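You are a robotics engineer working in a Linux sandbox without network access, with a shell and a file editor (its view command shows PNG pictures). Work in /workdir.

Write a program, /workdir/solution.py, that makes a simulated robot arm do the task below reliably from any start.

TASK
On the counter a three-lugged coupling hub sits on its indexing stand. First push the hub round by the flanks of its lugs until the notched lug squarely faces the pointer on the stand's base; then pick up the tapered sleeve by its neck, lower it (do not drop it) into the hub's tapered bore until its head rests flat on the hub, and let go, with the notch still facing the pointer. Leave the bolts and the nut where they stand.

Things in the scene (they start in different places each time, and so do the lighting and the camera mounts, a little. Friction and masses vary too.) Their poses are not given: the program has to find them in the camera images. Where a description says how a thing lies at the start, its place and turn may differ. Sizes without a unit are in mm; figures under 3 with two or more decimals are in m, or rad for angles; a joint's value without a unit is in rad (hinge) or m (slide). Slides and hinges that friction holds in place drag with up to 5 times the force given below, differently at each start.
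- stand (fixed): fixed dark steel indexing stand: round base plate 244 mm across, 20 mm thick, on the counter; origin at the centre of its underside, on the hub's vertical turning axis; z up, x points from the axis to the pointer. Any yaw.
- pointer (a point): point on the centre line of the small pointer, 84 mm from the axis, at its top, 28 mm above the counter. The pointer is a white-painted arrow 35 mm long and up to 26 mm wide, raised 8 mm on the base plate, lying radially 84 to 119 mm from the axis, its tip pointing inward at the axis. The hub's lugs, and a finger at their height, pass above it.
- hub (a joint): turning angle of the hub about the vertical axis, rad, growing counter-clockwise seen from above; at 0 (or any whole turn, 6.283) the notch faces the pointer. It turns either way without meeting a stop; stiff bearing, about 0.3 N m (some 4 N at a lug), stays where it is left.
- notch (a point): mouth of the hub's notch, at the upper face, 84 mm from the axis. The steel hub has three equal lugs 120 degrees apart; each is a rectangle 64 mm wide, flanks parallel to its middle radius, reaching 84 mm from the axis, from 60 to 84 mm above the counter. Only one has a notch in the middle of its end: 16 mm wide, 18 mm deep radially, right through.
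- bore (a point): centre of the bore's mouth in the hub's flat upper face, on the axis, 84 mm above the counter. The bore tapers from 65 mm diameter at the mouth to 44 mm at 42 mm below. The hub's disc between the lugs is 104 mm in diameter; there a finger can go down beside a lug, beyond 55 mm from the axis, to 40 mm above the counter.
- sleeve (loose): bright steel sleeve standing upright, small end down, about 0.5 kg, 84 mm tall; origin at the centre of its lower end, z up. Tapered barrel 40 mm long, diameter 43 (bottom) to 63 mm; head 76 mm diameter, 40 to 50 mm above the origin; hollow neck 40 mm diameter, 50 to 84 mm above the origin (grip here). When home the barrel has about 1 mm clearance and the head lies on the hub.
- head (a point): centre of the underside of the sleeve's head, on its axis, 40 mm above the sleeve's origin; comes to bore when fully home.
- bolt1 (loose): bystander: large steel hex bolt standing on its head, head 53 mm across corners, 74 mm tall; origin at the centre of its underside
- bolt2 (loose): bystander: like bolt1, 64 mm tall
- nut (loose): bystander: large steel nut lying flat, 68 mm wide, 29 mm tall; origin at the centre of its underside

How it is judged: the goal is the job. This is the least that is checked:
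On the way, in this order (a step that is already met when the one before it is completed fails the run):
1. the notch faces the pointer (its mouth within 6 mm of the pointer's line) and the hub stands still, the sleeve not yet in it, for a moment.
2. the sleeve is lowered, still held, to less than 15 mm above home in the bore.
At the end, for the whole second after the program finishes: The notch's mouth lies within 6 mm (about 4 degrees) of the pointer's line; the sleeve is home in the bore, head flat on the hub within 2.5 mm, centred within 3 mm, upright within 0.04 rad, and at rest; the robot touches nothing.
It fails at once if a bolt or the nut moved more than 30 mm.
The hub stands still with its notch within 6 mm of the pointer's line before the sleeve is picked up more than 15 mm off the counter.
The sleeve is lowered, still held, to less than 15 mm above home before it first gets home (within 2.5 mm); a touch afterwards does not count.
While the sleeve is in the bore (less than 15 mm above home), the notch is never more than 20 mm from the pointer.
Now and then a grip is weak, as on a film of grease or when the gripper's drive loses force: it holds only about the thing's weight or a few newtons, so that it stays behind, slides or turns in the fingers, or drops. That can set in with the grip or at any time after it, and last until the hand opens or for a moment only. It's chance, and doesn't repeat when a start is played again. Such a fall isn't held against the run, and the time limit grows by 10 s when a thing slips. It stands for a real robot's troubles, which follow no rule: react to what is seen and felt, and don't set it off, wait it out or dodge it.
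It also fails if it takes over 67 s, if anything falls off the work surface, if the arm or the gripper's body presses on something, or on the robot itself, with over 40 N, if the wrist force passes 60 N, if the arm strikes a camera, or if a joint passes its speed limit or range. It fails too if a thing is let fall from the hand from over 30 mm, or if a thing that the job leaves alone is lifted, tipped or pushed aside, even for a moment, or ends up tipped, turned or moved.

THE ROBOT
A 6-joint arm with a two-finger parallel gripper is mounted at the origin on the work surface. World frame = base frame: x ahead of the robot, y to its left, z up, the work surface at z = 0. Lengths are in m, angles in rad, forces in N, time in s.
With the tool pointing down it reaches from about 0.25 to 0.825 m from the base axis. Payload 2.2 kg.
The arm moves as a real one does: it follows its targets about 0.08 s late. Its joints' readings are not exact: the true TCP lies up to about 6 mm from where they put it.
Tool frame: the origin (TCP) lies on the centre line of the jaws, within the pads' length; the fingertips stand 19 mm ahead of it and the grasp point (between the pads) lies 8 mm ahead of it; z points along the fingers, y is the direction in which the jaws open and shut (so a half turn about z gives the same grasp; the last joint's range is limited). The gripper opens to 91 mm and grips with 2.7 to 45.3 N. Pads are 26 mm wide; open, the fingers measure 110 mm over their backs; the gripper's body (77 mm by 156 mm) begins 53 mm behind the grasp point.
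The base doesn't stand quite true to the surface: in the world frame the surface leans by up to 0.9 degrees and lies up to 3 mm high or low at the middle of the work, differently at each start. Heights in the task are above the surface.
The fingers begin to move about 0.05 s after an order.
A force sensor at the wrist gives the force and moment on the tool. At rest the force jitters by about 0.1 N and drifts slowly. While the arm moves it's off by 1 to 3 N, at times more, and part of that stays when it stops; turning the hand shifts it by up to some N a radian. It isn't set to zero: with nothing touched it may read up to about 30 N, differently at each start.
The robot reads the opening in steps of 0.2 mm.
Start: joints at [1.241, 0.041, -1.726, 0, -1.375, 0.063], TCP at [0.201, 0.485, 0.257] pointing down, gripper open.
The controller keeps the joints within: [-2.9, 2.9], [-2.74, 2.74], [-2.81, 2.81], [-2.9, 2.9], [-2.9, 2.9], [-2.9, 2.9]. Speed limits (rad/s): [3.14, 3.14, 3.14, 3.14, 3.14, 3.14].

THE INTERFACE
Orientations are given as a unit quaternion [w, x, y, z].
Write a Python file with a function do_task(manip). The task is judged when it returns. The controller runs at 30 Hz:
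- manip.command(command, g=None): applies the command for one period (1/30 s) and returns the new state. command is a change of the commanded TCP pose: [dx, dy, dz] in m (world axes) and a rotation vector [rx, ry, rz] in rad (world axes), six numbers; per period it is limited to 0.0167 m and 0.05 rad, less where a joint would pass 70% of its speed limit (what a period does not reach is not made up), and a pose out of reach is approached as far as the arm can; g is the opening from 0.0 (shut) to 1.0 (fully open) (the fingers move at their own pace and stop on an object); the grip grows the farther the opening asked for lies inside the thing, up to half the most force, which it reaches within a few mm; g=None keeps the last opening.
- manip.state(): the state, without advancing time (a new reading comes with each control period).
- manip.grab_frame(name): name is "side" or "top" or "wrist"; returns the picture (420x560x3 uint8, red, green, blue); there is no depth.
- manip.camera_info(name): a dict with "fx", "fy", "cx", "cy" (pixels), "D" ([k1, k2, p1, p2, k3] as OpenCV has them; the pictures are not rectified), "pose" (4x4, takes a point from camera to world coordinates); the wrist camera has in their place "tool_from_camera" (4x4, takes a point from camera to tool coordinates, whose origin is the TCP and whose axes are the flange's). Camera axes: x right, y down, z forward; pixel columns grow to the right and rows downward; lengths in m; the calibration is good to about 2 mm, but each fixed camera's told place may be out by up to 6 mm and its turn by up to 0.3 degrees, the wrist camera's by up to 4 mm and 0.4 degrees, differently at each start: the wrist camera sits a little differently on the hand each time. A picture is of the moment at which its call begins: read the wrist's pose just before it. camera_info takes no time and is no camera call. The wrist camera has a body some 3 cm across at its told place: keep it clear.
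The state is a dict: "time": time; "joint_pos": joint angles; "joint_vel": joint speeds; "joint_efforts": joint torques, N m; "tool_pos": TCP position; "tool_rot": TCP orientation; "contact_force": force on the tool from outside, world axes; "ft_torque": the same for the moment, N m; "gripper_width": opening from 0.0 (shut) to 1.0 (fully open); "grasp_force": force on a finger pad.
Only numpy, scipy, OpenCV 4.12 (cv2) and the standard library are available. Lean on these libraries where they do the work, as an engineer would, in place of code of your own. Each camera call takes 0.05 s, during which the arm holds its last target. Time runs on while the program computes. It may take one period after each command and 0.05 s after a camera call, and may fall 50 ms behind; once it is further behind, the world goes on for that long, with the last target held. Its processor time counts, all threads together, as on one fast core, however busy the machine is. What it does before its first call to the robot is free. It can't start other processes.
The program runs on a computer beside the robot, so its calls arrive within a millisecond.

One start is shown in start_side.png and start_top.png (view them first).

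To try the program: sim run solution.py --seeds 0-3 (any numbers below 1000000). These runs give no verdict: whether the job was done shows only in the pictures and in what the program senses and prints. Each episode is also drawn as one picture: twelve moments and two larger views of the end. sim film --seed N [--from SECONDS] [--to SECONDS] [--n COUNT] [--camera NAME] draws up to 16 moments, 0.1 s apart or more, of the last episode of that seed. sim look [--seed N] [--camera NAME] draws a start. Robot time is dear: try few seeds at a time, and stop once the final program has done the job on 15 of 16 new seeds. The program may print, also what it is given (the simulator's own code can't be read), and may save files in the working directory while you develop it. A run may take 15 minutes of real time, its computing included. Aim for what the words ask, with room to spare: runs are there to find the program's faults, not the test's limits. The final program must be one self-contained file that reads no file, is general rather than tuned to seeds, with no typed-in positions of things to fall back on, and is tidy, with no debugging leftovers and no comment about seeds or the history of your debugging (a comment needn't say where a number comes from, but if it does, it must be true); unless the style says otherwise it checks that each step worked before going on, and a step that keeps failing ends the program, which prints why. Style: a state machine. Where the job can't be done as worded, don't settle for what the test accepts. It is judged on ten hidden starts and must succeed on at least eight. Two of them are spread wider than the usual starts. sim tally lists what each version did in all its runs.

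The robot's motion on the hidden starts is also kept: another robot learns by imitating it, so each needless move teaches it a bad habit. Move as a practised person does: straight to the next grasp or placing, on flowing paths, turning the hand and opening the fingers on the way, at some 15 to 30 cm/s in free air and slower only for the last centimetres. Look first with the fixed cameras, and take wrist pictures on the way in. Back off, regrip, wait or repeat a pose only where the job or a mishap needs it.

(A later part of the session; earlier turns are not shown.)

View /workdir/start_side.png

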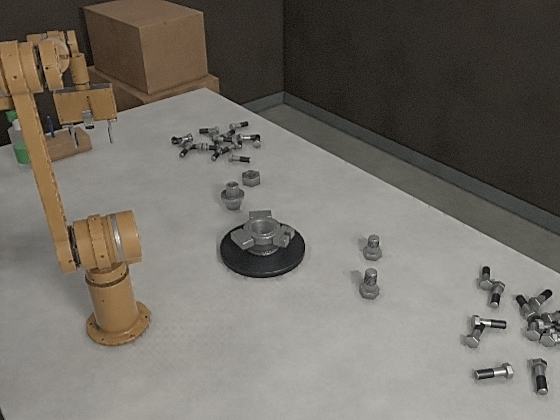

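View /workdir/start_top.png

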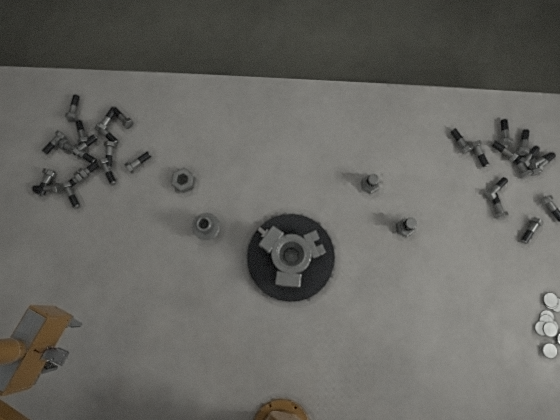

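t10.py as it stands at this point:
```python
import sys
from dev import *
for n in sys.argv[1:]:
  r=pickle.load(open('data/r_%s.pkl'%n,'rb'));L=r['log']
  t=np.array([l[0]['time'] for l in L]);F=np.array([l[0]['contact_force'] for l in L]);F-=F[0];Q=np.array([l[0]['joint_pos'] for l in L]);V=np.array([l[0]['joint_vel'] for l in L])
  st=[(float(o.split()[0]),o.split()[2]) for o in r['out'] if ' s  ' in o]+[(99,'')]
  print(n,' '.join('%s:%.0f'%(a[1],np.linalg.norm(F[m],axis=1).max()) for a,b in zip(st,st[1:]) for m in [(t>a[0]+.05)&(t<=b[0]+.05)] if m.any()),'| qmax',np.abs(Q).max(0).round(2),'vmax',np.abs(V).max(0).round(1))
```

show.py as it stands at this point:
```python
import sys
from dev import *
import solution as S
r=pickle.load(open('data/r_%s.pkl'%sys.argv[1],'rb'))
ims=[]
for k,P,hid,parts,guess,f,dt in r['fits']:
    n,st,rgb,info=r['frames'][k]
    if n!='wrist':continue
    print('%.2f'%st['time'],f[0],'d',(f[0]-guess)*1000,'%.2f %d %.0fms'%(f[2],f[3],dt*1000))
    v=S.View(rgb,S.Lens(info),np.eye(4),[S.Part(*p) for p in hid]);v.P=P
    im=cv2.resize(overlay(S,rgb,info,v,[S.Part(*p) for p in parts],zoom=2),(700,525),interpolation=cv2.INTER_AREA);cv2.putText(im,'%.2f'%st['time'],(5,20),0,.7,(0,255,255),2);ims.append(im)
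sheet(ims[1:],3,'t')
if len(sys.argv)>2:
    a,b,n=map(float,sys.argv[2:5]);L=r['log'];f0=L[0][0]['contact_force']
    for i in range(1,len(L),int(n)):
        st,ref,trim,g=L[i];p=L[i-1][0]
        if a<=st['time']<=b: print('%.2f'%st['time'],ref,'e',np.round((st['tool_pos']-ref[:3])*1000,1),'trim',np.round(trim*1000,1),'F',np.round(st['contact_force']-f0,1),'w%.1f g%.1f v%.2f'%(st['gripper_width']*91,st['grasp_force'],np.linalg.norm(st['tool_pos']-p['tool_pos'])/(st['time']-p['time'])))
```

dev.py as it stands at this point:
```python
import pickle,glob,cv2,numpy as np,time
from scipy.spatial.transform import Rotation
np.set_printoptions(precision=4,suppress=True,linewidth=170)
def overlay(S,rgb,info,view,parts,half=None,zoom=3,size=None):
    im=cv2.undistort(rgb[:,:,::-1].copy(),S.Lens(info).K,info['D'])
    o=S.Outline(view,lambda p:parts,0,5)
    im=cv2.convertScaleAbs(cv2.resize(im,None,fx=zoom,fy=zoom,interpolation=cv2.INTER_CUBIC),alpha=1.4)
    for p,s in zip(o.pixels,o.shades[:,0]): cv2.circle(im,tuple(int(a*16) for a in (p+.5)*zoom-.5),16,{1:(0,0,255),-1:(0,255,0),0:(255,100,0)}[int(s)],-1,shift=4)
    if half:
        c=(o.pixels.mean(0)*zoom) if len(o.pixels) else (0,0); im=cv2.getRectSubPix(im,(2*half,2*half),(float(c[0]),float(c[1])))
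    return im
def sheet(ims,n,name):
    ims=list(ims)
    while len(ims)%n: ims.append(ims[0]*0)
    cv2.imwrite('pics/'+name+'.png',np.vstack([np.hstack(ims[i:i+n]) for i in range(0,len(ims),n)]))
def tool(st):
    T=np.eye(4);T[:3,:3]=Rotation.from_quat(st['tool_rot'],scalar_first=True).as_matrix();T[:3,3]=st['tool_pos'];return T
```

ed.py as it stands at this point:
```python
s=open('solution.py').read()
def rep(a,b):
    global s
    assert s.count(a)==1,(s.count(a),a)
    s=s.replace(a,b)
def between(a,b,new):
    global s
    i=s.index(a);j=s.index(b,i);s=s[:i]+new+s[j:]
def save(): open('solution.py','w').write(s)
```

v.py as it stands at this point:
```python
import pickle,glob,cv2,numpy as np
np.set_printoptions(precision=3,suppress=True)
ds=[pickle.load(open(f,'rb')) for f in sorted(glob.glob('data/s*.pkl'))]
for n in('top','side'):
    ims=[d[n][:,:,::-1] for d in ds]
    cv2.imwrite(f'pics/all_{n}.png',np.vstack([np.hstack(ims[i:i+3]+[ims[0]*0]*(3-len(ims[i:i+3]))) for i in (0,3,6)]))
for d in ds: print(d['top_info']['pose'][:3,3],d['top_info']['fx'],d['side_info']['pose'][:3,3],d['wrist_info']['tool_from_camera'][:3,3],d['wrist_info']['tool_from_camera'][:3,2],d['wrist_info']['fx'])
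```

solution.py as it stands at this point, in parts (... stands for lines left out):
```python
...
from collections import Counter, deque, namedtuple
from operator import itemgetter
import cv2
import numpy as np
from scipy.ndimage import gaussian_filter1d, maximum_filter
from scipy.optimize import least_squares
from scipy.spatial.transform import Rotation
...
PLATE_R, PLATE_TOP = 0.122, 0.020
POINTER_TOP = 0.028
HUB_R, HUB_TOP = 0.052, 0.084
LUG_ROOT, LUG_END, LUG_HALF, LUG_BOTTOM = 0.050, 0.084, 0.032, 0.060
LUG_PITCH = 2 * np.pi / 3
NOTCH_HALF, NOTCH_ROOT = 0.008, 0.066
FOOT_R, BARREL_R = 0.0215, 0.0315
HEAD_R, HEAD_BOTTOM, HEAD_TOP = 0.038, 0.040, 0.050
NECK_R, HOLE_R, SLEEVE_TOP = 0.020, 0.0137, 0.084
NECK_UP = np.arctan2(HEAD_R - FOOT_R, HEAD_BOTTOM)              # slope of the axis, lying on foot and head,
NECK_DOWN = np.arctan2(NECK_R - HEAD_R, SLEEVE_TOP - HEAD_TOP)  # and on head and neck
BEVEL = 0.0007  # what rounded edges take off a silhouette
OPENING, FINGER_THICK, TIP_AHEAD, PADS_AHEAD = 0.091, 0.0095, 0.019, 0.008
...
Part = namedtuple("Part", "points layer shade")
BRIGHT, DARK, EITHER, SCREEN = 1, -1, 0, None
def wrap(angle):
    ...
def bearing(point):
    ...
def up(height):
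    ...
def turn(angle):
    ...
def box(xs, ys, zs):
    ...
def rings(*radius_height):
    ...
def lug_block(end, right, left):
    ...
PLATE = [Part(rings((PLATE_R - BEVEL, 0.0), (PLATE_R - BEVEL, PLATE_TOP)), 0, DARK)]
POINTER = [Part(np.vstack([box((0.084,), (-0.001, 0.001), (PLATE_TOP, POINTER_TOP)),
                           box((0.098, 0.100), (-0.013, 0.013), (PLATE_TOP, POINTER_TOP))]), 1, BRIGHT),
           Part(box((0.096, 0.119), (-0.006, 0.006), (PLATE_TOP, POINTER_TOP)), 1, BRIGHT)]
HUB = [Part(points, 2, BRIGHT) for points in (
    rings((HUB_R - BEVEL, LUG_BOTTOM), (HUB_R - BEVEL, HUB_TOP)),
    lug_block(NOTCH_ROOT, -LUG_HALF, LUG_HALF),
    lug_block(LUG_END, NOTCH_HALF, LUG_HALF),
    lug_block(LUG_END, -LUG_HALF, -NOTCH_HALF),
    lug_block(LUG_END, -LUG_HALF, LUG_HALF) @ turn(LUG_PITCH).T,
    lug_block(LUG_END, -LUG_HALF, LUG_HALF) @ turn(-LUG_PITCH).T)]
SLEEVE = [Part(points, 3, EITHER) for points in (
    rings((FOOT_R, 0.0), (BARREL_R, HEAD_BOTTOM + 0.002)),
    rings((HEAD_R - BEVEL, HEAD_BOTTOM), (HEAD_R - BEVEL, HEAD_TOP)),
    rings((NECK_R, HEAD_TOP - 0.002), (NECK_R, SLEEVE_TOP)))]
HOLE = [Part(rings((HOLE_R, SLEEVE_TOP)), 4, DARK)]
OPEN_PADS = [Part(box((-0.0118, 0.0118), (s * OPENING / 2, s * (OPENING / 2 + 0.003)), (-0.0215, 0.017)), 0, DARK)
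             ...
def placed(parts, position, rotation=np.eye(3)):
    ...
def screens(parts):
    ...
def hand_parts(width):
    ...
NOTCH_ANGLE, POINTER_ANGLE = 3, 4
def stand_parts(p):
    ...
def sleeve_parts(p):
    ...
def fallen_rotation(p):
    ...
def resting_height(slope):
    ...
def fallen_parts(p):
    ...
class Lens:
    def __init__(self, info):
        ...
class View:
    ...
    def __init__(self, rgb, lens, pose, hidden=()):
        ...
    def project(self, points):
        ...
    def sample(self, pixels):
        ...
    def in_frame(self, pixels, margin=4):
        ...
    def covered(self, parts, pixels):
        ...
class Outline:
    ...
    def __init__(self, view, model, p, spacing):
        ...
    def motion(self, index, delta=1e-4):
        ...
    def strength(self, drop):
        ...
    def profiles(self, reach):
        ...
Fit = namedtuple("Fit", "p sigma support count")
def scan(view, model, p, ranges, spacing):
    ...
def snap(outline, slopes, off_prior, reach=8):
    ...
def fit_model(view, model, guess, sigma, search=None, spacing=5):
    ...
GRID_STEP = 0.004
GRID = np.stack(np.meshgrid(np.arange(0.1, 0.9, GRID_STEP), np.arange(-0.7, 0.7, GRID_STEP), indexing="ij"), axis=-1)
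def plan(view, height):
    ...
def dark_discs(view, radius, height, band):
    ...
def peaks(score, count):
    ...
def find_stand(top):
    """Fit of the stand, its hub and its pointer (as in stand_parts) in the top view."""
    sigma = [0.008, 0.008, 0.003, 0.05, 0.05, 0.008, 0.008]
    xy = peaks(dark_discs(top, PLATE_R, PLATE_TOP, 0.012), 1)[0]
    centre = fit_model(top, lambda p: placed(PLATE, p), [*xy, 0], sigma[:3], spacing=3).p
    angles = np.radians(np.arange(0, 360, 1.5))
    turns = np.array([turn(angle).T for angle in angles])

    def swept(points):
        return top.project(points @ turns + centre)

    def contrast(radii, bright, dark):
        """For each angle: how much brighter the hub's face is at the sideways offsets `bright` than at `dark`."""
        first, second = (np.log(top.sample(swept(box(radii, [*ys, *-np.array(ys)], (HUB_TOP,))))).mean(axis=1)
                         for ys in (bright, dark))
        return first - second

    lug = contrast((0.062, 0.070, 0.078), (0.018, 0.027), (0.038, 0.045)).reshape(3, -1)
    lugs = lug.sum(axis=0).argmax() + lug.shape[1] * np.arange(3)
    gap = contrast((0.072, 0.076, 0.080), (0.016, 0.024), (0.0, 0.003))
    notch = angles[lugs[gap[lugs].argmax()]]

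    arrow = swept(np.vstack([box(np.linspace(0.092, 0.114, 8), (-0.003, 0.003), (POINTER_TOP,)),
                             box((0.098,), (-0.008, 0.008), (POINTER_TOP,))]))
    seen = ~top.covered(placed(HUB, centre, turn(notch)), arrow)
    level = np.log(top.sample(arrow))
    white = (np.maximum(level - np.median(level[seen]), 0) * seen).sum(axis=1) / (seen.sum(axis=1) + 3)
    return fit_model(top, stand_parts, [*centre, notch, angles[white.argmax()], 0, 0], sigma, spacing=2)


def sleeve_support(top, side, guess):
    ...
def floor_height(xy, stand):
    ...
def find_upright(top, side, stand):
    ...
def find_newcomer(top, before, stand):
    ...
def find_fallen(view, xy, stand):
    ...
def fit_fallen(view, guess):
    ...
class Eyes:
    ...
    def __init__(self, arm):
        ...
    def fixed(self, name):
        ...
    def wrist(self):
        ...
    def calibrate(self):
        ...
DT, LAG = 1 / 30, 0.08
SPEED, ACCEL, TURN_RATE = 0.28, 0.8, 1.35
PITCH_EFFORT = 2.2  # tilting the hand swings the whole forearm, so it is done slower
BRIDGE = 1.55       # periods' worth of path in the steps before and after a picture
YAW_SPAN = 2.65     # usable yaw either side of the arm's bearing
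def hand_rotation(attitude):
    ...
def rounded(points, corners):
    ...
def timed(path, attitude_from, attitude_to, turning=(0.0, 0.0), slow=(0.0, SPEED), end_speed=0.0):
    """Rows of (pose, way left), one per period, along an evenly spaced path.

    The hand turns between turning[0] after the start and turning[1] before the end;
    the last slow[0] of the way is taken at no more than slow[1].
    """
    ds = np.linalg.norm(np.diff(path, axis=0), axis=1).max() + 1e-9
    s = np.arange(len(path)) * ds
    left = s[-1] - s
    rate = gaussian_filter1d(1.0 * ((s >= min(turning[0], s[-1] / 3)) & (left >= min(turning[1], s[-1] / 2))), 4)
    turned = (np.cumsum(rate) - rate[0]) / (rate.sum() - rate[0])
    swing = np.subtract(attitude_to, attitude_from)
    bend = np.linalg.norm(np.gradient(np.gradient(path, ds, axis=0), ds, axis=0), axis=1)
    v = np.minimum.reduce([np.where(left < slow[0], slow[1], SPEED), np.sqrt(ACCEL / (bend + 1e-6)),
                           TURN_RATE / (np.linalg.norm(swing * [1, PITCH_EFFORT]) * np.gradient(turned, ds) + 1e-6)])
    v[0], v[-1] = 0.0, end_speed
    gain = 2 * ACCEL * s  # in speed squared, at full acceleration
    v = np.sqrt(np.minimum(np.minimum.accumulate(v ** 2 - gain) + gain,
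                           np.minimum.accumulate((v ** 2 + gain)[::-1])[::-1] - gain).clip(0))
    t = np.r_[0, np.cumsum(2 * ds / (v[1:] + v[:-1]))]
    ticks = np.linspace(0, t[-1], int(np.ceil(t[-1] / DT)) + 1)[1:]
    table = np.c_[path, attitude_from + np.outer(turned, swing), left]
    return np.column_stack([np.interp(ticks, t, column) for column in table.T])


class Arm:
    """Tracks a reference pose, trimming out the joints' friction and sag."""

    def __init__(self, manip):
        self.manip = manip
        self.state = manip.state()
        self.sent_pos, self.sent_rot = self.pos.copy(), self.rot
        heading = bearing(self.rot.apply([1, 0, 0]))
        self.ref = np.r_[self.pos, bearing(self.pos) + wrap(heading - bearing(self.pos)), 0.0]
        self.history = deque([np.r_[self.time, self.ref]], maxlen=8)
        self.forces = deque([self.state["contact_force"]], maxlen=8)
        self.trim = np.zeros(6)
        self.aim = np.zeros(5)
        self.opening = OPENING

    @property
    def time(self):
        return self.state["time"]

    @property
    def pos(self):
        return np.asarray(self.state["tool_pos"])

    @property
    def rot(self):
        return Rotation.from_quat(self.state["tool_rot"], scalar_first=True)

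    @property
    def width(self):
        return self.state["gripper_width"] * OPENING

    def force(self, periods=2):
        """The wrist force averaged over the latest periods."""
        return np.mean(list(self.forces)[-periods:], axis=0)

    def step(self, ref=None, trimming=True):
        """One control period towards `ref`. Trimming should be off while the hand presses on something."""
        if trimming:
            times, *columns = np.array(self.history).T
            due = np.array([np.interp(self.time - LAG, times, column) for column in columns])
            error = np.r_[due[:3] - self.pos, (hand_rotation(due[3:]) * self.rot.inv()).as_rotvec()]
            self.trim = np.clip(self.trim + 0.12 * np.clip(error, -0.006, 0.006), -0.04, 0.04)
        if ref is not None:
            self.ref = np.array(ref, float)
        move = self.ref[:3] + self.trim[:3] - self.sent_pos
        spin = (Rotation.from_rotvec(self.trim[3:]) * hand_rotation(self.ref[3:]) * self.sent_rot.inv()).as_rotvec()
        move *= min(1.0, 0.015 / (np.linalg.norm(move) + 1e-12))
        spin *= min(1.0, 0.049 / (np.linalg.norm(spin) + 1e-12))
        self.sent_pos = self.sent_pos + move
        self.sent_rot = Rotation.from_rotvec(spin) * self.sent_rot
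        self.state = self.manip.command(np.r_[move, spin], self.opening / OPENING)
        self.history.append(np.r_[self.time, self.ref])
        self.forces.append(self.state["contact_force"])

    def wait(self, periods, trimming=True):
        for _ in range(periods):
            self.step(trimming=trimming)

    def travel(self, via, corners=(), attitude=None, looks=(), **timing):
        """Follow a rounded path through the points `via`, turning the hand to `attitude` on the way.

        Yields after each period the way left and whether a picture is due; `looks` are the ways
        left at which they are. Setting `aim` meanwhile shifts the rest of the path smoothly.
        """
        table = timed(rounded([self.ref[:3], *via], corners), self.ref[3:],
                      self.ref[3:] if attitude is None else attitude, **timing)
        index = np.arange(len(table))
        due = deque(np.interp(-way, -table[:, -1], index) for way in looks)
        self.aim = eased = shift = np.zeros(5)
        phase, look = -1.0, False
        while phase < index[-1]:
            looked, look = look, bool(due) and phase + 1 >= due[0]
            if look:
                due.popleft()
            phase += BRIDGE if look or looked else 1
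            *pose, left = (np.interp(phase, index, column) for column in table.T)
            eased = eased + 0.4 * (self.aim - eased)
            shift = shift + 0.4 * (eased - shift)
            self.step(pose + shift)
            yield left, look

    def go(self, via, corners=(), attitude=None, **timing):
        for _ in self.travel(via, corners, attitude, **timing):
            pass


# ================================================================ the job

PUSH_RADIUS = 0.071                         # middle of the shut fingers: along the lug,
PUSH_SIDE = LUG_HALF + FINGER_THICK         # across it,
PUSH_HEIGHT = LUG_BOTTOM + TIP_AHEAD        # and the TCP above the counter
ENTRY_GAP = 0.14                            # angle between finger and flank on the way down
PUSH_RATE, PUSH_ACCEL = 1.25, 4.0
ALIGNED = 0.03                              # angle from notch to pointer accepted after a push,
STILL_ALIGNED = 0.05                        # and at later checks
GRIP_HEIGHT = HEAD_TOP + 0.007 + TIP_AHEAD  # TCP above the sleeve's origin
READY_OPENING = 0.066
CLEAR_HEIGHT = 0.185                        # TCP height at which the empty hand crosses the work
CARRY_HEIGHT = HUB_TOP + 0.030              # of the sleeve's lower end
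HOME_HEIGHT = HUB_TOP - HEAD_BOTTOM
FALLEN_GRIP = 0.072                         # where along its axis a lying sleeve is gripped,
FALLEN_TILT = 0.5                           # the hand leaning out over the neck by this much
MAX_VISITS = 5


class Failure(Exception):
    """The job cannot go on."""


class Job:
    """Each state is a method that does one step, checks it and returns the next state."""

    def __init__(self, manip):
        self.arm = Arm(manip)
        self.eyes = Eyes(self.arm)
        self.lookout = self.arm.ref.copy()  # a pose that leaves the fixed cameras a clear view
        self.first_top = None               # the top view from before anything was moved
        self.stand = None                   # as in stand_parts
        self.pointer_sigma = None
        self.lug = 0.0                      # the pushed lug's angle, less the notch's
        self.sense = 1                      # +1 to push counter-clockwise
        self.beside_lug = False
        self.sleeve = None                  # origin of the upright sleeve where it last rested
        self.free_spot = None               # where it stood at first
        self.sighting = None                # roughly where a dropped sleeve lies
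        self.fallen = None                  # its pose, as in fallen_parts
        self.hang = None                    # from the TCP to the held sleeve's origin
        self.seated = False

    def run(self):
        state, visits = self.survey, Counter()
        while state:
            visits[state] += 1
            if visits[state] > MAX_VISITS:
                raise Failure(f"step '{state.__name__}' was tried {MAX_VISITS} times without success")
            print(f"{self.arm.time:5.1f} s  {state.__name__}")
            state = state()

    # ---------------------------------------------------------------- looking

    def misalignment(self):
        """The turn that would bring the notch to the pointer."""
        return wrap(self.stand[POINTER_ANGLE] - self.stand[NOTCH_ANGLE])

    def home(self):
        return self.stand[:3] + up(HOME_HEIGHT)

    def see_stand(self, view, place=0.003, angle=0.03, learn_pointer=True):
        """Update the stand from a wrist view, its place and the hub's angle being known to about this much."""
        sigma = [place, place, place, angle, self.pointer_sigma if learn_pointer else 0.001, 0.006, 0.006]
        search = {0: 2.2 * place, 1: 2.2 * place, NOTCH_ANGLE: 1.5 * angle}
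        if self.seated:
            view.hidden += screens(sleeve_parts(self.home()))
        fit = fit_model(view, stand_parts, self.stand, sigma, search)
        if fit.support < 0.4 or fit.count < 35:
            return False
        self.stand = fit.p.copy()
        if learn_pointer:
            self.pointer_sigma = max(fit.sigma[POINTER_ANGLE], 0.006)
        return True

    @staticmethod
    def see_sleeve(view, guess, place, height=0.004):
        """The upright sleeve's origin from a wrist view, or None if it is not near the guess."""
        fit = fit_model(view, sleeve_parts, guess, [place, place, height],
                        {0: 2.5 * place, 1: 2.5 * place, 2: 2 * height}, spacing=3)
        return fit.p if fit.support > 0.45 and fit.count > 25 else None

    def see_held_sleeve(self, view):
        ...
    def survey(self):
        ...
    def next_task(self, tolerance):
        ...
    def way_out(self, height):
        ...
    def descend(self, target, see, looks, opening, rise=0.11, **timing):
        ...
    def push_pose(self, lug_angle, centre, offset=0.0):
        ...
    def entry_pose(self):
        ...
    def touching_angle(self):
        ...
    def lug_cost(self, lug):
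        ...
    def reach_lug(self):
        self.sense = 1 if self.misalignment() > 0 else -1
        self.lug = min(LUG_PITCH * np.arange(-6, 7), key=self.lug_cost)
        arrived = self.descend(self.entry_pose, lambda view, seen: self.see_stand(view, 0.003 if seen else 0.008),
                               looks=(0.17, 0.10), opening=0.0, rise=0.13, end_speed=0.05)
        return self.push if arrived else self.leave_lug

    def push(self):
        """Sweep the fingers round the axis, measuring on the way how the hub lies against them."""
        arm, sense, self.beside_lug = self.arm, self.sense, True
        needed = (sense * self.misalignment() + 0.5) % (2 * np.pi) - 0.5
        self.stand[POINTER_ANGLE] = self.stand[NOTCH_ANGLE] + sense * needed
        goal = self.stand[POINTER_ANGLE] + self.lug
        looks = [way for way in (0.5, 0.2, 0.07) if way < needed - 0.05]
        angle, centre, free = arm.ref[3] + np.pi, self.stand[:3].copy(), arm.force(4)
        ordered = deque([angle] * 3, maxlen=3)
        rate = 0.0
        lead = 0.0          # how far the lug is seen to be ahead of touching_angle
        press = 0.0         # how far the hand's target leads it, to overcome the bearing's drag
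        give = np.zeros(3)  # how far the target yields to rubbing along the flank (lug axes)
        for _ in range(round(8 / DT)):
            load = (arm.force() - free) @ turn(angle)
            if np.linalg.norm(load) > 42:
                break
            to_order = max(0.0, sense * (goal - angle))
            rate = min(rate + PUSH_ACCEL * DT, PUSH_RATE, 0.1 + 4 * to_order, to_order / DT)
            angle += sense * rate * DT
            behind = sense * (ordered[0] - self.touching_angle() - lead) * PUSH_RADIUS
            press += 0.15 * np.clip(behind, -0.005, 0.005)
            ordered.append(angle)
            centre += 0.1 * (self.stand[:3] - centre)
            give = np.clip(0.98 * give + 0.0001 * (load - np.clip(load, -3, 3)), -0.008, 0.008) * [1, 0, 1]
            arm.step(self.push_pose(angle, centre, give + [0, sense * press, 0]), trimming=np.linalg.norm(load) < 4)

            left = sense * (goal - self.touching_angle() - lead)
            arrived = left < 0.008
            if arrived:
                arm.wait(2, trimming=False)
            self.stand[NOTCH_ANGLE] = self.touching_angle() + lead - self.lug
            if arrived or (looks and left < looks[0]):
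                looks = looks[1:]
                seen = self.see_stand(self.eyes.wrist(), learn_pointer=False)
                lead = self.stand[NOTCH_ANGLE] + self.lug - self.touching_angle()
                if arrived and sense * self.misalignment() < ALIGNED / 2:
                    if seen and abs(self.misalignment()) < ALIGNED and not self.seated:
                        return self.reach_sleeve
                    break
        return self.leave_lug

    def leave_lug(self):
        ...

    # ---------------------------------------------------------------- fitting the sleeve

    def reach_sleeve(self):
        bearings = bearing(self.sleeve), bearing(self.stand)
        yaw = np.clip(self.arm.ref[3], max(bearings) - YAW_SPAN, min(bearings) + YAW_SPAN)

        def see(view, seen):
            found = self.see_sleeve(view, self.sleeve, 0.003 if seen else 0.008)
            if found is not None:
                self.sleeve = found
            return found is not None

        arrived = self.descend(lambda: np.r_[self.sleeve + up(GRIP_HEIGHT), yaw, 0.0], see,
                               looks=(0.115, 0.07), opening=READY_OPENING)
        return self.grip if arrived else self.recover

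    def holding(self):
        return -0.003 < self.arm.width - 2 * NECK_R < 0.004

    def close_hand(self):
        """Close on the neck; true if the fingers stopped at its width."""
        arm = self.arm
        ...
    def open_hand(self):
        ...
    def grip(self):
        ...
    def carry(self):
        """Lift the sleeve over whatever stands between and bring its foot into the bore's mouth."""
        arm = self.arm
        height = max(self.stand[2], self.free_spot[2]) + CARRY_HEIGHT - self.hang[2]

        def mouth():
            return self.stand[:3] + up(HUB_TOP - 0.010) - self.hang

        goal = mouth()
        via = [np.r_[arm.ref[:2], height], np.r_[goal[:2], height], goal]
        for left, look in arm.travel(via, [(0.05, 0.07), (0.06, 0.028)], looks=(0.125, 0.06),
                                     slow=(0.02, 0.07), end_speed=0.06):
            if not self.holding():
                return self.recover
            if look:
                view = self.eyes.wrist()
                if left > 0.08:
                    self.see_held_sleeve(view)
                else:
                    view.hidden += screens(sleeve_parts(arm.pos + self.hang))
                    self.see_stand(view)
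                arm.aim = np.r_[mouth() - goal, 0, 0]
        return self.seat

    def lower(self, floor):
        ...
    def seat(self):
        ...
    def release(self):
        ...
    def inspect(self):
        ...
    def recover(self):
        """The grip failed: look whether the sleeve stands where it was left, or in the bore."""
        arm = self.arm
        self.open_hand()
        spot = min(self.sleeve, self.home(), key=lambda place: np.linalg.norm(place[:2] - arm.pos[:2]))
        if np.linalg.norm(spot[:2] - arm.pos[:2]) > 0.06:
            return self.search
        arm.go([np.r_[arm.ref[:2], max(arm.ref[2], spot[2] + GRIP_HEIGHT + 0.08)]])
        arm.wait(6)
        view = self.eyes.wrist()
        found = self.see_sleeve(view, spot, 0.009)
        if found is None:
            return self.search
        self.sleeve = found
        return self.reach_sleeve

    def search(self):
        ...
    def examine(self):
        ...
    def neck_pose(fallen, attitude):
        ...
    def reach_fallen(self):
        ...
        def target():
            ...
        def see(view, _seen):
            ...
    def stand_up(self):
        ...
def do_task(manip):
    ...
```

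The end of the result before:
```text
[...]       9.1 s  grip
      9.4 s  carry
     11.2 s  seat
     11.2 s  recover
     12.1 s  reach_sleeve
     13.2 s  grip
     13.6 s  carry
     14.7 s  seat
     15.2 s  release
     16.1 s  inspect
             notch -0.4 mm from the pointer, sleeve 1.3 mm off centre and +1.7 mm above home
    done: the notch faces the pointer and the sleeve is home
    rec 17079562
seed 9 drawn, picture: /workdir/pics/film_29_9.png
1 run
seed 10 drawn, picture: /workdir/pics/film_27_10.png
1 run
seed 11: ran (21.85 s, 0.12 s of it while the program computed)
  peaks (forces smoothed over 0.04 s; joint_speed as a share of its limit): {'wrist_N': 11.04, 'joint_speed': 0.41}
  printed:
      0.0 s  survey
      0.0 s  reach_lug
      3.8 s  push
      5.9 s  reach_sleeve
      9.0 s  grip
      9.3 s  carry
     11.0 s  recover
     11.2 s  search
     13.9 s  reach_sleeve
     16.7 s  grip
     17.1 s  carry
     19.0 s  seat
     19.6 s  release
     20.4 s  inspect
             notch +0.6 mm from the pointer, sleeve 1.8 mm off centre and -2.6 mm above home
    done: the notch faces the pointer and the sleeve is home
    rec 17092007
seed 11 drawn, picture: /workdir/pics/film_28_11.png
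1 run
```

```bash
cd /workdir; python3 t10.py 17075048 17079562 17092007; python3 show.py 17075048 3.4 5.9 5 | tail -16;python3 show.py 17075048 10.4 11.5 2 | tail -17; python3 show.py 17092007
```

View /workdir/pics/film_28_11.png

```text
17075048 reach_lug:6 push:27 reach_sleeve:15 grip:6 carry:10 seat:17 release:13 | qmax [1.24 0.41 2.18 0.02 1.37 1.74] vmax [0.6 0.6 0.6 0.1 0.5 1.5]
17079562 reach_lug:4 push:21 reach_sleeve:11 grip:2 carry:7 recover:2 reach_sleeve:2 grip:3 carry:8 seat:11 release:6 | qmax [1.24 0.69 1.88 0.01 1.37 2.2 ] vmax [0.6 0.6 0.6 0.1 0.5 1.4]
17092007 reach_lug:4 push:12 reach_sleeve:9 grip:4 carry:8 recover:2 search:3 reach_sleeve:3 grip:4 carry:8 seat:12 release:3 | qmax [1.24 0.64 1.91 0.   1.37 2.09] vmax [0.6 0.7 0.7 0.1 0.5 1.3]
11.95 [ 0.4974 -0.0587  0.045 ] d [-3.1379  1.7811  0.992 ] 0.64 100 28ms
11.95 [ 0.498  -0.0572  0.0004  8.0397  8.0338 -0.0089 -0.0053] d [-2.5223  3.2437  0.382   3.5601  0.9856  0.3685  1.7389] 0.78 248 44ms
3.48 [ 0.5232  0.0221  0.0778 -1.333   0.    ] e [10.3 -4.6 -2.2] trim [-0.2  1.1  0.1  2.6 -1.1 -3.8] F [  6.9  -4.3 -12.2] w0.5 g5.6 v0.07
3.65 [ 0.5037  0.0232  0.0748 -1.1247  0.    ] e [14.1  0.2  1.2] trim [-0.2  1.1  0.1  2.6 -1.1 -3.8] F [ 9.3  8.  -1.3] w0.5 g7.1 v0.10
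3.82 [ 0.4846  0.0207  0.0751 -0.9163  0.    ] e [13.6  4.9  1.1] trim [-0.2  1.1  0.1  2.6 -1.1 -3.8] F [ 7.4 13.8 -0.8] w0.5 g8.2 v0.12
3.98 [ 0.4678  0.0152  0.0754 -0.708   0.    ] e [12.2  8.4  1.1] trim [-0.2  1.1  0.1  2.6 -1.1 -3.8] F [ 8.8  9.8 -1.4] w0.5 g7.6 v0.10
4.15 [ 0.4531  0.0064  0.0757 -0.4997  0.    ] e [10.4 11.5  1.1] trim [-0.2  1.1  0.1  2.6 -1.1 -3.8] F [ 4.4 16.9  2.6] w0.5 g9.1 v0.10
4.32 [ 0.4406 -0.0054  0.0766 -0.2913  0.    ] e [ 8.5 14.6  0.3] trim [-0.2  1.1  0.1  2.6 -1.1 -3.8] F [-4.3 22.1  8.9] w0.5 g10.7 v0.10
4.48 [ 0.43   -0.0194  0.0784 -0.083   0.    ] e [ 5.6 15.7 -1.3] trim [-0.2  1.1  0.1  2.6 -1.1 -3.8] F [-4.3 20.9  0.9] w0.5 g10.2 v0.12
4.65 [ 0.4237 -0.0343  0.0793  0.1253  0.    ] e [ 2.  15.5 -2. ] trim [-0.2  1.1  0.1  2.6 -1.1 -3.8] F [-10.5  20.5   7.5] w0.5 g11.2 v0.10
4.87 [ 0.4202 -0.0495  0.0804  0.3337  0.    ] e [-1.6 11.4 -2.8] trim [-0.2  1.1  0.1  2.6 -1.1 -3.8] F [-11.   15.7   4.3] w0.5 g9.7 v0.08
5.03 [ 0.4184 -0.0622  0.0809  0.5252  0.    ] e [-1.8 12.9 -3.2] trim [-0.2  1.1  0.1  2.6 -1.1 -3.8] F [-6.7 13.  -1.3] w0.5 g8.3 v0.08
5.25 [ 0.4208 -0.0688  0.081   0.6283  0.    ] e [-5.   9.  -3.2] trim [-0.2  1.1  0.1  2.6 -1.1 -3.8] F [ 2.8 12.3 -0.5] w0.5 g4.8 v0.03
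5.42 [ 0.4231 -0.0727  0.0829  0.6787  0.    ] e [-7.1  8.5 -5.1] trim [-0.2  1.1  0.1  2.6 -1.1 -3.8] F [-11.    9.2   8.7] w0.5 g7.5 v0.03
5.63 [ 0.4242 -0.0755  0.0835  0.7019  0.    ] e [-7.7  7.7 -5.6] trim [-0.2  1.1  0.1  2.6 -1.1 -3.8] F [-7.1 10.6 -1.5] w0.5 g6.4 v0.02
5.80 [ 0.4246 -0.0763  0.0832  0.7019  0.    ] e [-8.   7.3 -5.3] trim [-0.2  1.1  0.1  2.6 -1.1 -3.8] F [-10.1  10.8   3.2] w0.5 g7.7 v0.00
11.95 [ 0.498  -0.0572  0.0004  8.0397  8.0338 -0.0089 -0.0053] d [-2.5223  3.2437  0.382   3.5601  0.9856  0.3685  1.7389] 0.78 248 44ms
10.45 [ 0.4993 -0.0612  0.1502  0.7019  0.    ] e [-0.6  0.6  3.4] trim [-1.  -0.1 -4.  -0.8  5.  -0.3] F [-1.  -0.7 -7.5] w39.4 g22.6 v0.09
10.52 [ 0.4993 -0.0612  0.1462  0.7019  0.    ] e [-0.5  0.6  2.3] trim [-0.9 -0.2 -3.5 -0.7  4.7 -0.4] F [-0.5 -1.1 -7.6] w39.4 g22.6 v0.07
10.58 [ 0.4993 -0.0612  0.1422  0.7019  0.    ] e [-0.6  0.6  2.1] trim [-0.8 -0.3 -2.8 -0.7  4.1 -0.5] F [-0.7 -0.9 -7.4] w39.4 g22.6 v0.06
10.65 [ 0.4993 -0.0612  0.1382  0.7019  0.    ] e [-0.4  0.6  2.6] trim [-0.7 -0.5 -2.2 -0.7  3.3 -0.6] F [-0.4 -1.1 -8.2] w39.4 g22.6 v0.05
10.72 [ 0.4993 -0.0612  0.1342  0.7019  0.    ] e [-0.2  0.6  3.2] trim [-0.6 -0.6 -1.7 -0.7  2.8 -0.6] F [-0.6 -1.3 -7.5] w39.4 g22.6 v0.05
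10.78 [ 0.4993 -0.0612  0.1302  0.7019  0.    ] e [-0.1  0.6  3.7] trim [-0.5 -0.7 -1.4 -0.7  2.4 -0.7] F [-1.  -1.5 -7.3] w39.4 g22.6 v0.05
10.85 [ 0.4993 -0.0612  0.1262  0.7019  0.    ] e [-0.4  0.7  4. ] trim [-0.5 -0.9 -1.1 -0.7  2.2 -0.8] F [-2.   1.8 -4.1] w39.4 g22.6 v0.06
10.92 [ 0.4993 -0.0611  0.1226  0.7019  0.    ] e [-1.1  1.1  3.7] trim [-0.5 -1.  -1.  -0.7  2.  -0.9] F [-3.6  4.7 -3.4] w39.4 g22.6 v0.06
10.98 [ 0.4991 -0.0607  0.1203  0.7019  0.    ] e [-1.4  1.3  2.3] trim [-0.5 -1.  -1.  -0.7  2.  -0.9] F [-5.   7.6 -1.7] w39.4 g22.6 v0.05
11.05 [ 0.4987 -0.06    0.1188  0.7019  0.    ] e [-1.4  1.   1.1] trim [-0.5 -1.  -1.  -0.7  2.  -0.9] F [-5.8  9.8 -1.6] w39.4 g22.6 v0.04
11.12 [ 0.4982 -0.0591  0.1176  0.7019  0.    ] e [-1.1  0.4  1.6] trim [-0.5 -1.  -1.  -0.7  2.  -0.9] F [-8.6 10.3 10.2] w39.4 g22.6 v0.00
11.18 [ 0.4982 -0.0591  0.1203  0.7019  0.    ] e [-1.   0.5 -1.1] trim [-0.5 -1.  -1.  -0.7  2.  -0.9] F [-6.5  7.9  7.5] w39.9 g5.8 v0.00
11.25 [ 0.4982 -0.0591  0.1203  0.7019  0.    ] e [ 0.2 -0.  -1.1] trim [-0.5 -1.  -1.  -0.7  2.  -0.9] F [ 0.5 -1.  -0.2] w44.6 g0.0 v0.02
11.32 [ 0.4982 -0.0591  0.1203  0.7019  0.    ] e [ 0.3 -0.3 -1. ] trim [-0.5 -1.  -1.  -0.7  2.  -0.9] F [-0.3 -0.9  0.2] w51.3 g0.0 v0.00
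11.38 [ 0.4982 -0.0591  0.1221  0.7019  0.    ] e [ 0.3 -0.5 -2.9] trim [-0.5 -0.9 -0.8 -1.3  1.8 -0.5] F [-0.5 -1.1 -0.1] w58.6 g0.0 v0.00
11.45 [ 0.4982 -0.0591  0.127   0.7019  0.    ] e [ 0.4 -0.8 -6.9] trim [-0.6 -0.7 -0.5 -1.7  1.7 -0. ] F [ 0.1 -1.2 -0.4] w64.0 g0.0 v0.02
0.17 [-0.0023  0.0004  0.0006] d [-2.2617  0.3531  0.6039] 0.82 125 26ms
2.92 [ 0.6365 -0.0718 -0.0029  4.95    3.3344  0.004  -0.0052] d [ 16.1598  -3.7955  -0.9857 -15.6858   4.7141   1.5148  -6.317 ] 0.65 173 48ms
3.20 [ 0.6338 -0.0709 -0.0041  4.9633  3.3341  0.0022 -0.0127] d [-2.7505  0.8939 -1.251  13.2543 -0.2408 -1.7855 -7.5167] 0.64 191 40ms
5.05 [ 0.6301 -0.0686 -0.0023  3.872   3.3342 -0.005  -0.0163] d [-3.7069  2.2851  1.8668 46.3425  0.0096 -7.2769 -3.6253] 0.71 140 48ms
5.37 [ 0.6298 -0.0679 -0.002   3.5255  3.3342 -0.0092 -0.0162] d [-0.2655  0.7248  0.2502 15.6625  0.0098 -4.1878  0.1169] 0.71 143 59ms
5.62 [ 0.63   -0.0678 -0.0019  3.3933  3.3342 -0.0109 -0.017 ] d [ 0.1845  0.1241  0.1266  1.4976 -0.0033 -1.7273 -0.7345] 0.78 153 64ms
5.93 [ 0.63   -0.0677 -0.0018  3.3314  3.3342 -0.0106 -0.0172] d [ 0.0192  0.0577  0.0773  1.1109  0.0015  0.3418 -0.2007] 0.78 153 69ms
8.22 [ 0.4819  0.3416 -0.0025] d [11.9705  5.3854 -2.6014] 0.71 102 47ms
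8.43 [ 0.4824  0.3426 -0.0048] d [ 0.4689  1.0107 -2.2731] 0.71 106 27ms
15.97 [0.5617 0.1428 0.0001] d [ 6.106   1.7565 -0.0054] 0.52 57 36ms
16.18 [ 0.5613  0.1428 -0.0002] d [-0.4055  0.0385 -0.3515] 0.49 72 24ms
18.20 [0.5953 0.0432 0.1193] d [ 0.2437  0.3304 12.1542] 0.68 84 32ms
18.45 [ 0.6333 -0.0691 -0.0013  3.3286  3.3342 -0.011  -0.019 ] d [ 3.3387 -1.339   0.531  -2.7763  0.0346 -0.3608 -1.8061] 0.66 109 28ms
20.40 [ 0.632  -0.0706  0.0399] d [-1.3466 -1.5334 -2.8213] 0.66 100 24ms
20.40 [ 0.6327 -0.069  -0.0015  3.3275  3.3342 -0.0121 -0.0183] d [-0.6371  0.1075 -0.2686 -1.1511  0.0132 -1.0872  0.6875] 0.79 199 32ms
```

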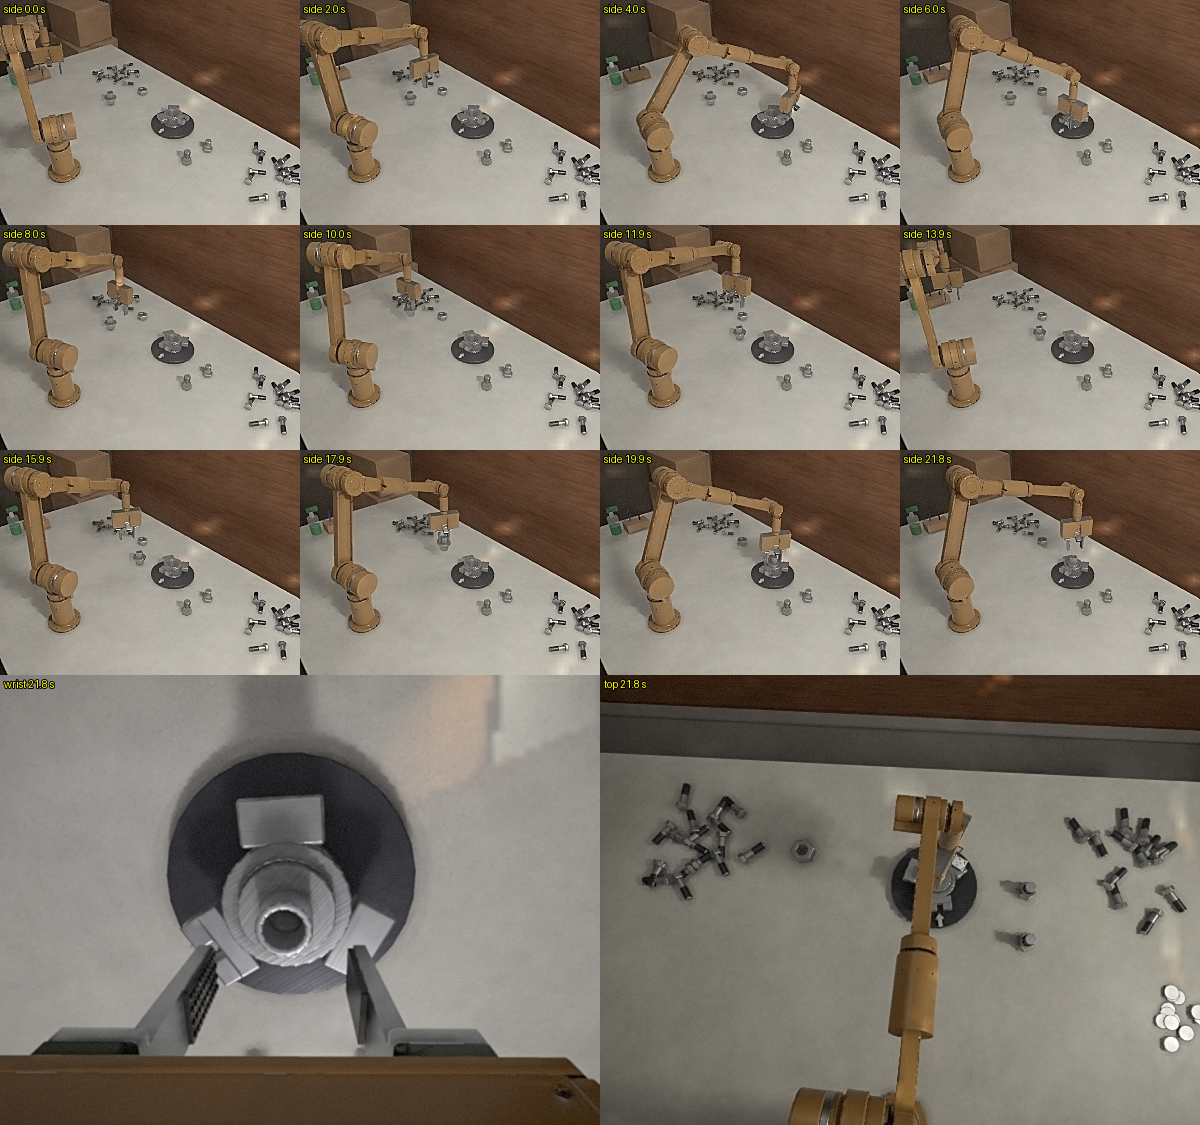

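```bash
cd /workdir; cat > t11.py <<'E'
import sys
from dev import *
import solution as S
rows=[]
for fn in sorted(glob.glob('data/r_*.pkl'))[2:]:
  r=pickle.load(open(fn,'rb'))
  for k,P,hid,parts,guess,f,dt in [x for x in r['fits'] if r['frames'][x[0]][0]=='wrist' and len(x[4])==3 and len(x[3])==4]:
    nm,st,rgb,info=r['frames'][k]
    v=S.View(rgb,S.Lens(info),np.eye(4),[S.Part(*p) for p in hid]);v.P=P
    g=S.fit_model(v,S.sleeve_parts,f[0],[.008,.008,.004],{0:.02,1:.02,2:.008},spacing=3)
    w=max(S.fit_model(v,S.sleeve_parts,f[0]+d,[.008,.008,.004],{0:.02,1:.02,2:.008},spacing=3).support for d in ([.045,0,0],[0,-.045,0]))
    rows.append((g.support,w,overlay(S,rgb,info,v,S.sleeve_parts(g.p),240,3)))
rows.sort(key=lambda x:x[0]);print(np.round([x[0] for x in rows],2));print(np.round(sorted(x[1] for x in rows),2))
sheet([x[2] for x in rows[:8]],4,'t')
E
python3 t11.py
```

View /workdir/pics/t.png

```text
[0.49 0.55 0.59 0.59 0.59 0.59 0.6  0.6  0.6  0.61 0.62 0.64 0.64 0.64 0.64 0.65 0.65 0.66 0.66 0.66 0.66 0.66 0.66 0.67 0.67 0.68 0.68 0.68 0.68 0.68 0.68 0.68 0.68
 0.68 0.69 0.69 0.7  0.7  0.7  0.71 0.72 0.72 0.72 0.73 0.73 0.75 0.75 0.75 0.75 0.75 0.77 0.77 0.78 0.78 0.78 0.78 0.8  0.8  0.8  0.81 0.81 0.81 0.82 0.83 0.83 0.83
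 0.85 0.85]
[0.12 0.13 0.13 0.13 0.15 0.16 0.16 0.16 0.16 0.16 0.17 0.17 0.17 0.18 0.18 0.19 0.19 0.19 0.19 0.2  0.2  0.2  0.21 0.22 0.22 0.23 0.23 0.24 0.24 0.24 0.24 0.24 0.24
 0.25 0.25 0.25 0.26 0.26 0.26 0.27 0.28 0.28 0.28 0.29 0.29 0.29 0.29 0.3  0.31 0.31 0.31 0.32 0.32 0.33 0.33 0.33 0.34 0.34 0.34 0.35 0.35 0.37 0.38 0.38 0.4  0.42
 0.44 0.48]
```

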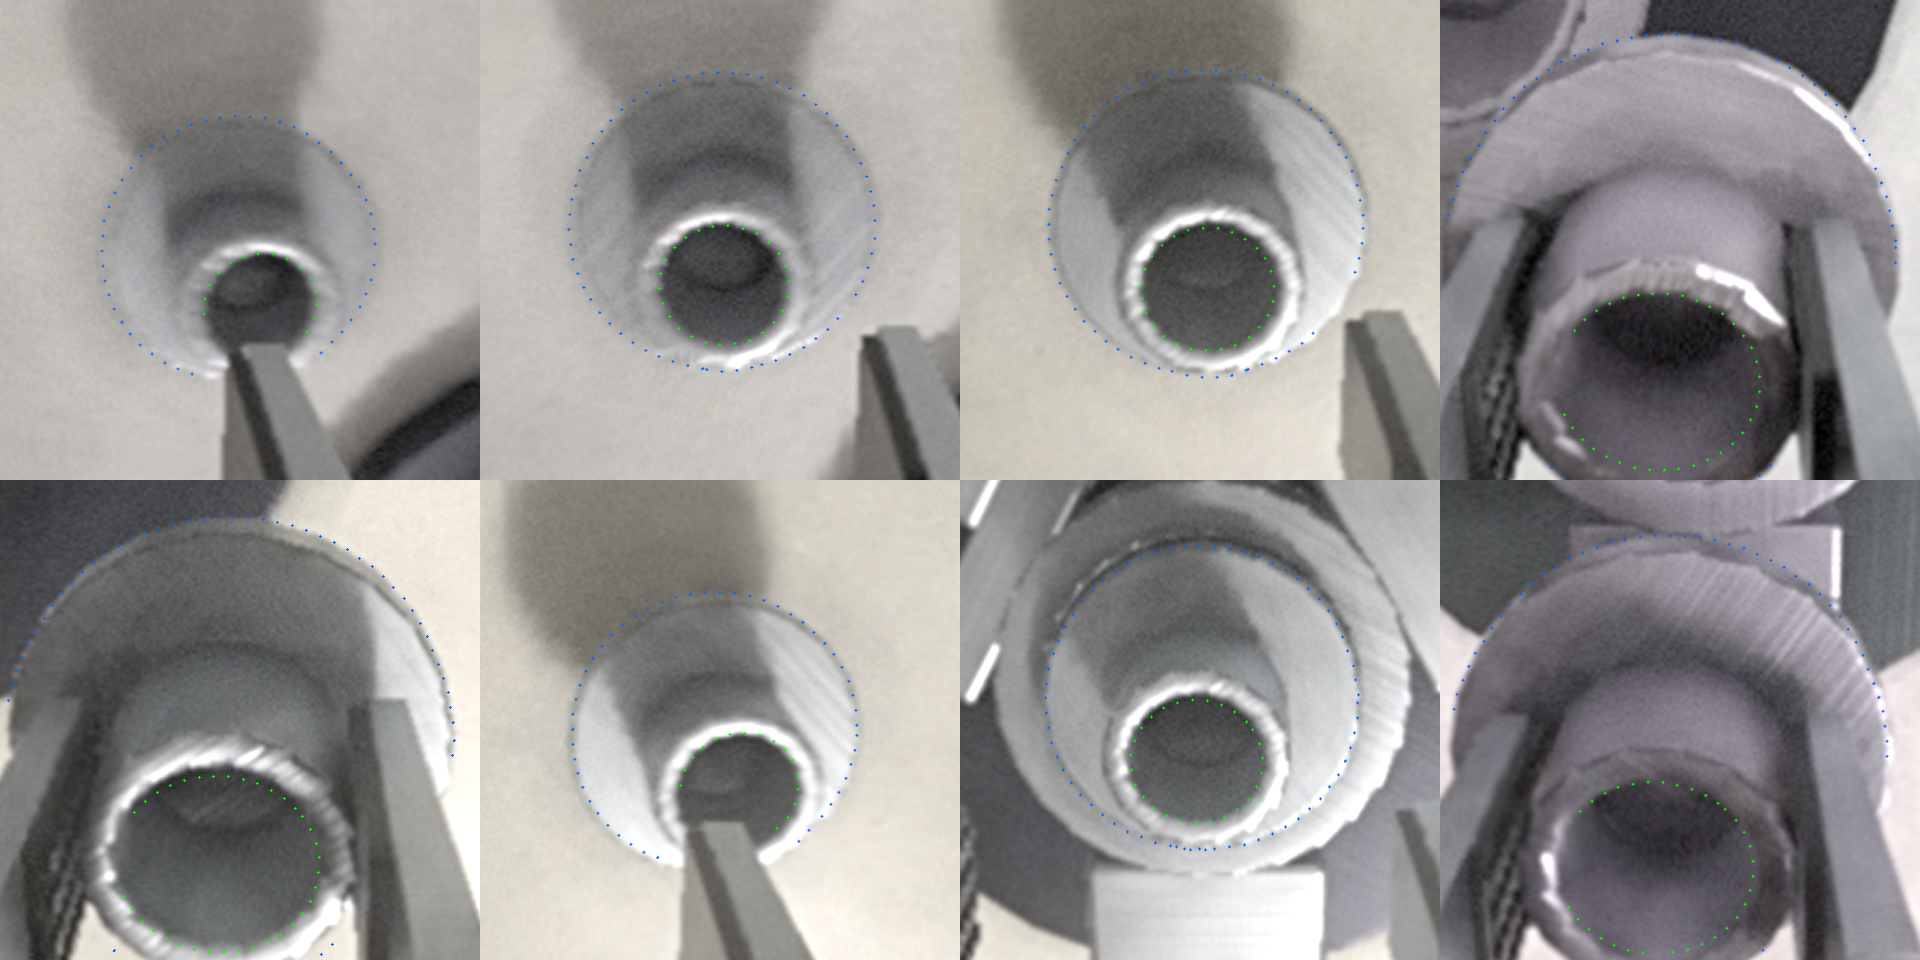

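```bash
cd /workdir; python3 - <<'E'
from ed import *
rep("def see_stand(self, view, place=0.003, angle=0.03, learn_pointer=True):","def see_stand(self, view, place=0.003, angle=0.03):")
rep("self.pointer_sigma if learn_pointer else 0.001","self.pointer_sigma")
rep('''        self.stand = fit.p.copy()
        if learn_pointer:
            self.pointer_sigma = max(fit.sigma[POINTER_ANGLE], 0.006)
''','''        self.stand, self.pointer_sigma = fit.p.copy(), max(fit.sigma[POINTER_ANGLE], 0.004)
''')
rep(", learn_pointer=False)",")")
rep("        goal = self.stand[POINTER_ANGLE] + self.lug\n","")
rep("            to_order = max","            goal = self.stand[POINTER_ANGLE] + self.lug\n            to_order = max")
rep("def see_sleeve(view, guess, place, height=0.004):","def see_sleeve(view, guess, place, height=0.004, support=0.38):")
rep("fit.support > 0.45 and fit.count > 25","fit.support > support and fit.count > 25")
rep("found = self.see_sleeve(view, spot, 0.009)","found = self.see_sleeve(view, spot, 0.009, support=0.5)")
between("        arrived = self.descend(self.entry_pose","        return self.push if",'''
        def see(view, seen):
            before = self.stand[:3].copy()
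            if not self.see_stand(view, 0.003 if seen else 0.011):
                return False
            if not seen:  # the top camera's error is much the same at the sleeve
                self.sleeve = self.sleeve + self.stand[:3] - before
            return True

        arrived = self.descend(self.entry_pose, see, looks=(0.17, 0.10), opening=0.0, rise=0.13, end_speed=0.05)
''')
rep("height = max(self.stand[2], self.free_spot[2]) + CARRY","height = self.stand[2] + CARRY")
rep("np.linspace(0.092, 0.114, 8)","np.linspace(0.092, 0.116, 9)")
save()
E
cat > t12.py <<'E'
from dev import *
import solution as S
L=[(d['top'],d['top_info']) for d in (pickle.load(open(f,'rb')) for f in sorted(glob.glob('data/s*.pkl')))]
L+=[pickle.load(open(f,'rb'))['frames'][0][2:] for f in sorted(glob.glob('data/r_*.pkl'))[-5:]]
for rgb,info in L:
    top=S.View(rgb,S.Lens(info),info['pose']);p=S.find_stand(top).p
    ang=np.radians(np.arange(0,360,1.5));T=np.array([S.turn(a).T for a in ang])
    P=S.box(np.linspace(.092,.116,9),(-.003,.003),(.028,));px=top.project(P@T+p[:3]);seen=~top.covered(S.placed(S.HUB,p[:3],S.turn(p[3])),px)
    lv=np.log(top.sample(px));v=np.maximum(lv-np.median(lv[seen]),0);near=abs(S.wrap(ang-p[4]))<.2
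    o=[]
    for r in (0,.109,.112,.115):
        s=seen&((P[:,0]>r)|~near[:,None]);w=(v*s).sum(1)/(s.sum(1)+3);o.append(w[near].max())
    print(p[:2],np.round(o,2),'other %.2f'%w[~near].max(),'min seen',seen.sum(1).min())
E
python3 t12.py
```

```text
[0.6131 0.0182] [0.78 0.61 0.52 0.35] other 0.13 min seen 4
[ 0.5767 -0.0656] [0.68 0.54 0.46 0.32] other 0.08 min seen 4
[0.5904 0.0588] [0.83 0.62 0.53 0.37] other 0.11 min seen 4
[0.6673 0.0652] [0.51 0.43 0.38 0.26] other 0.11 min seen 3
[0.4689 0.0858] [0.94 0.71 0.61 0.41] other 0.14 min seen 8
[ 0.6586 -0.0704] [0.73 0.59 0.5  0.34] other 0.19 min seen 3
[0.543  0.0734] [0.59 0.44 0.38 0.26] other 0.11 min seen 6
[0.5748 0.0458] [0.74 0.58 0.5  0.35] other 0.14 min seen 2
[ 0.4987 -0.0544] [0.65 0.54 0.46 0.31] other 0.10 min seen 6
[0.5344 0.0793] [0.47 0.34 0.28 0.18] other 0.14 min seen 6
[ 0.4987 -0.0544] [0.65 0.54 0.46 0.31] other 0.10 min seen 6
[ 0.6394 -0.1162] [0.71 0.52 0.43 0.29] other 0.14 min seen 4
[ 0.6204 -0.068 ] [0.77 0.61 0.52 0.35] other 0.12 min seen 3
```

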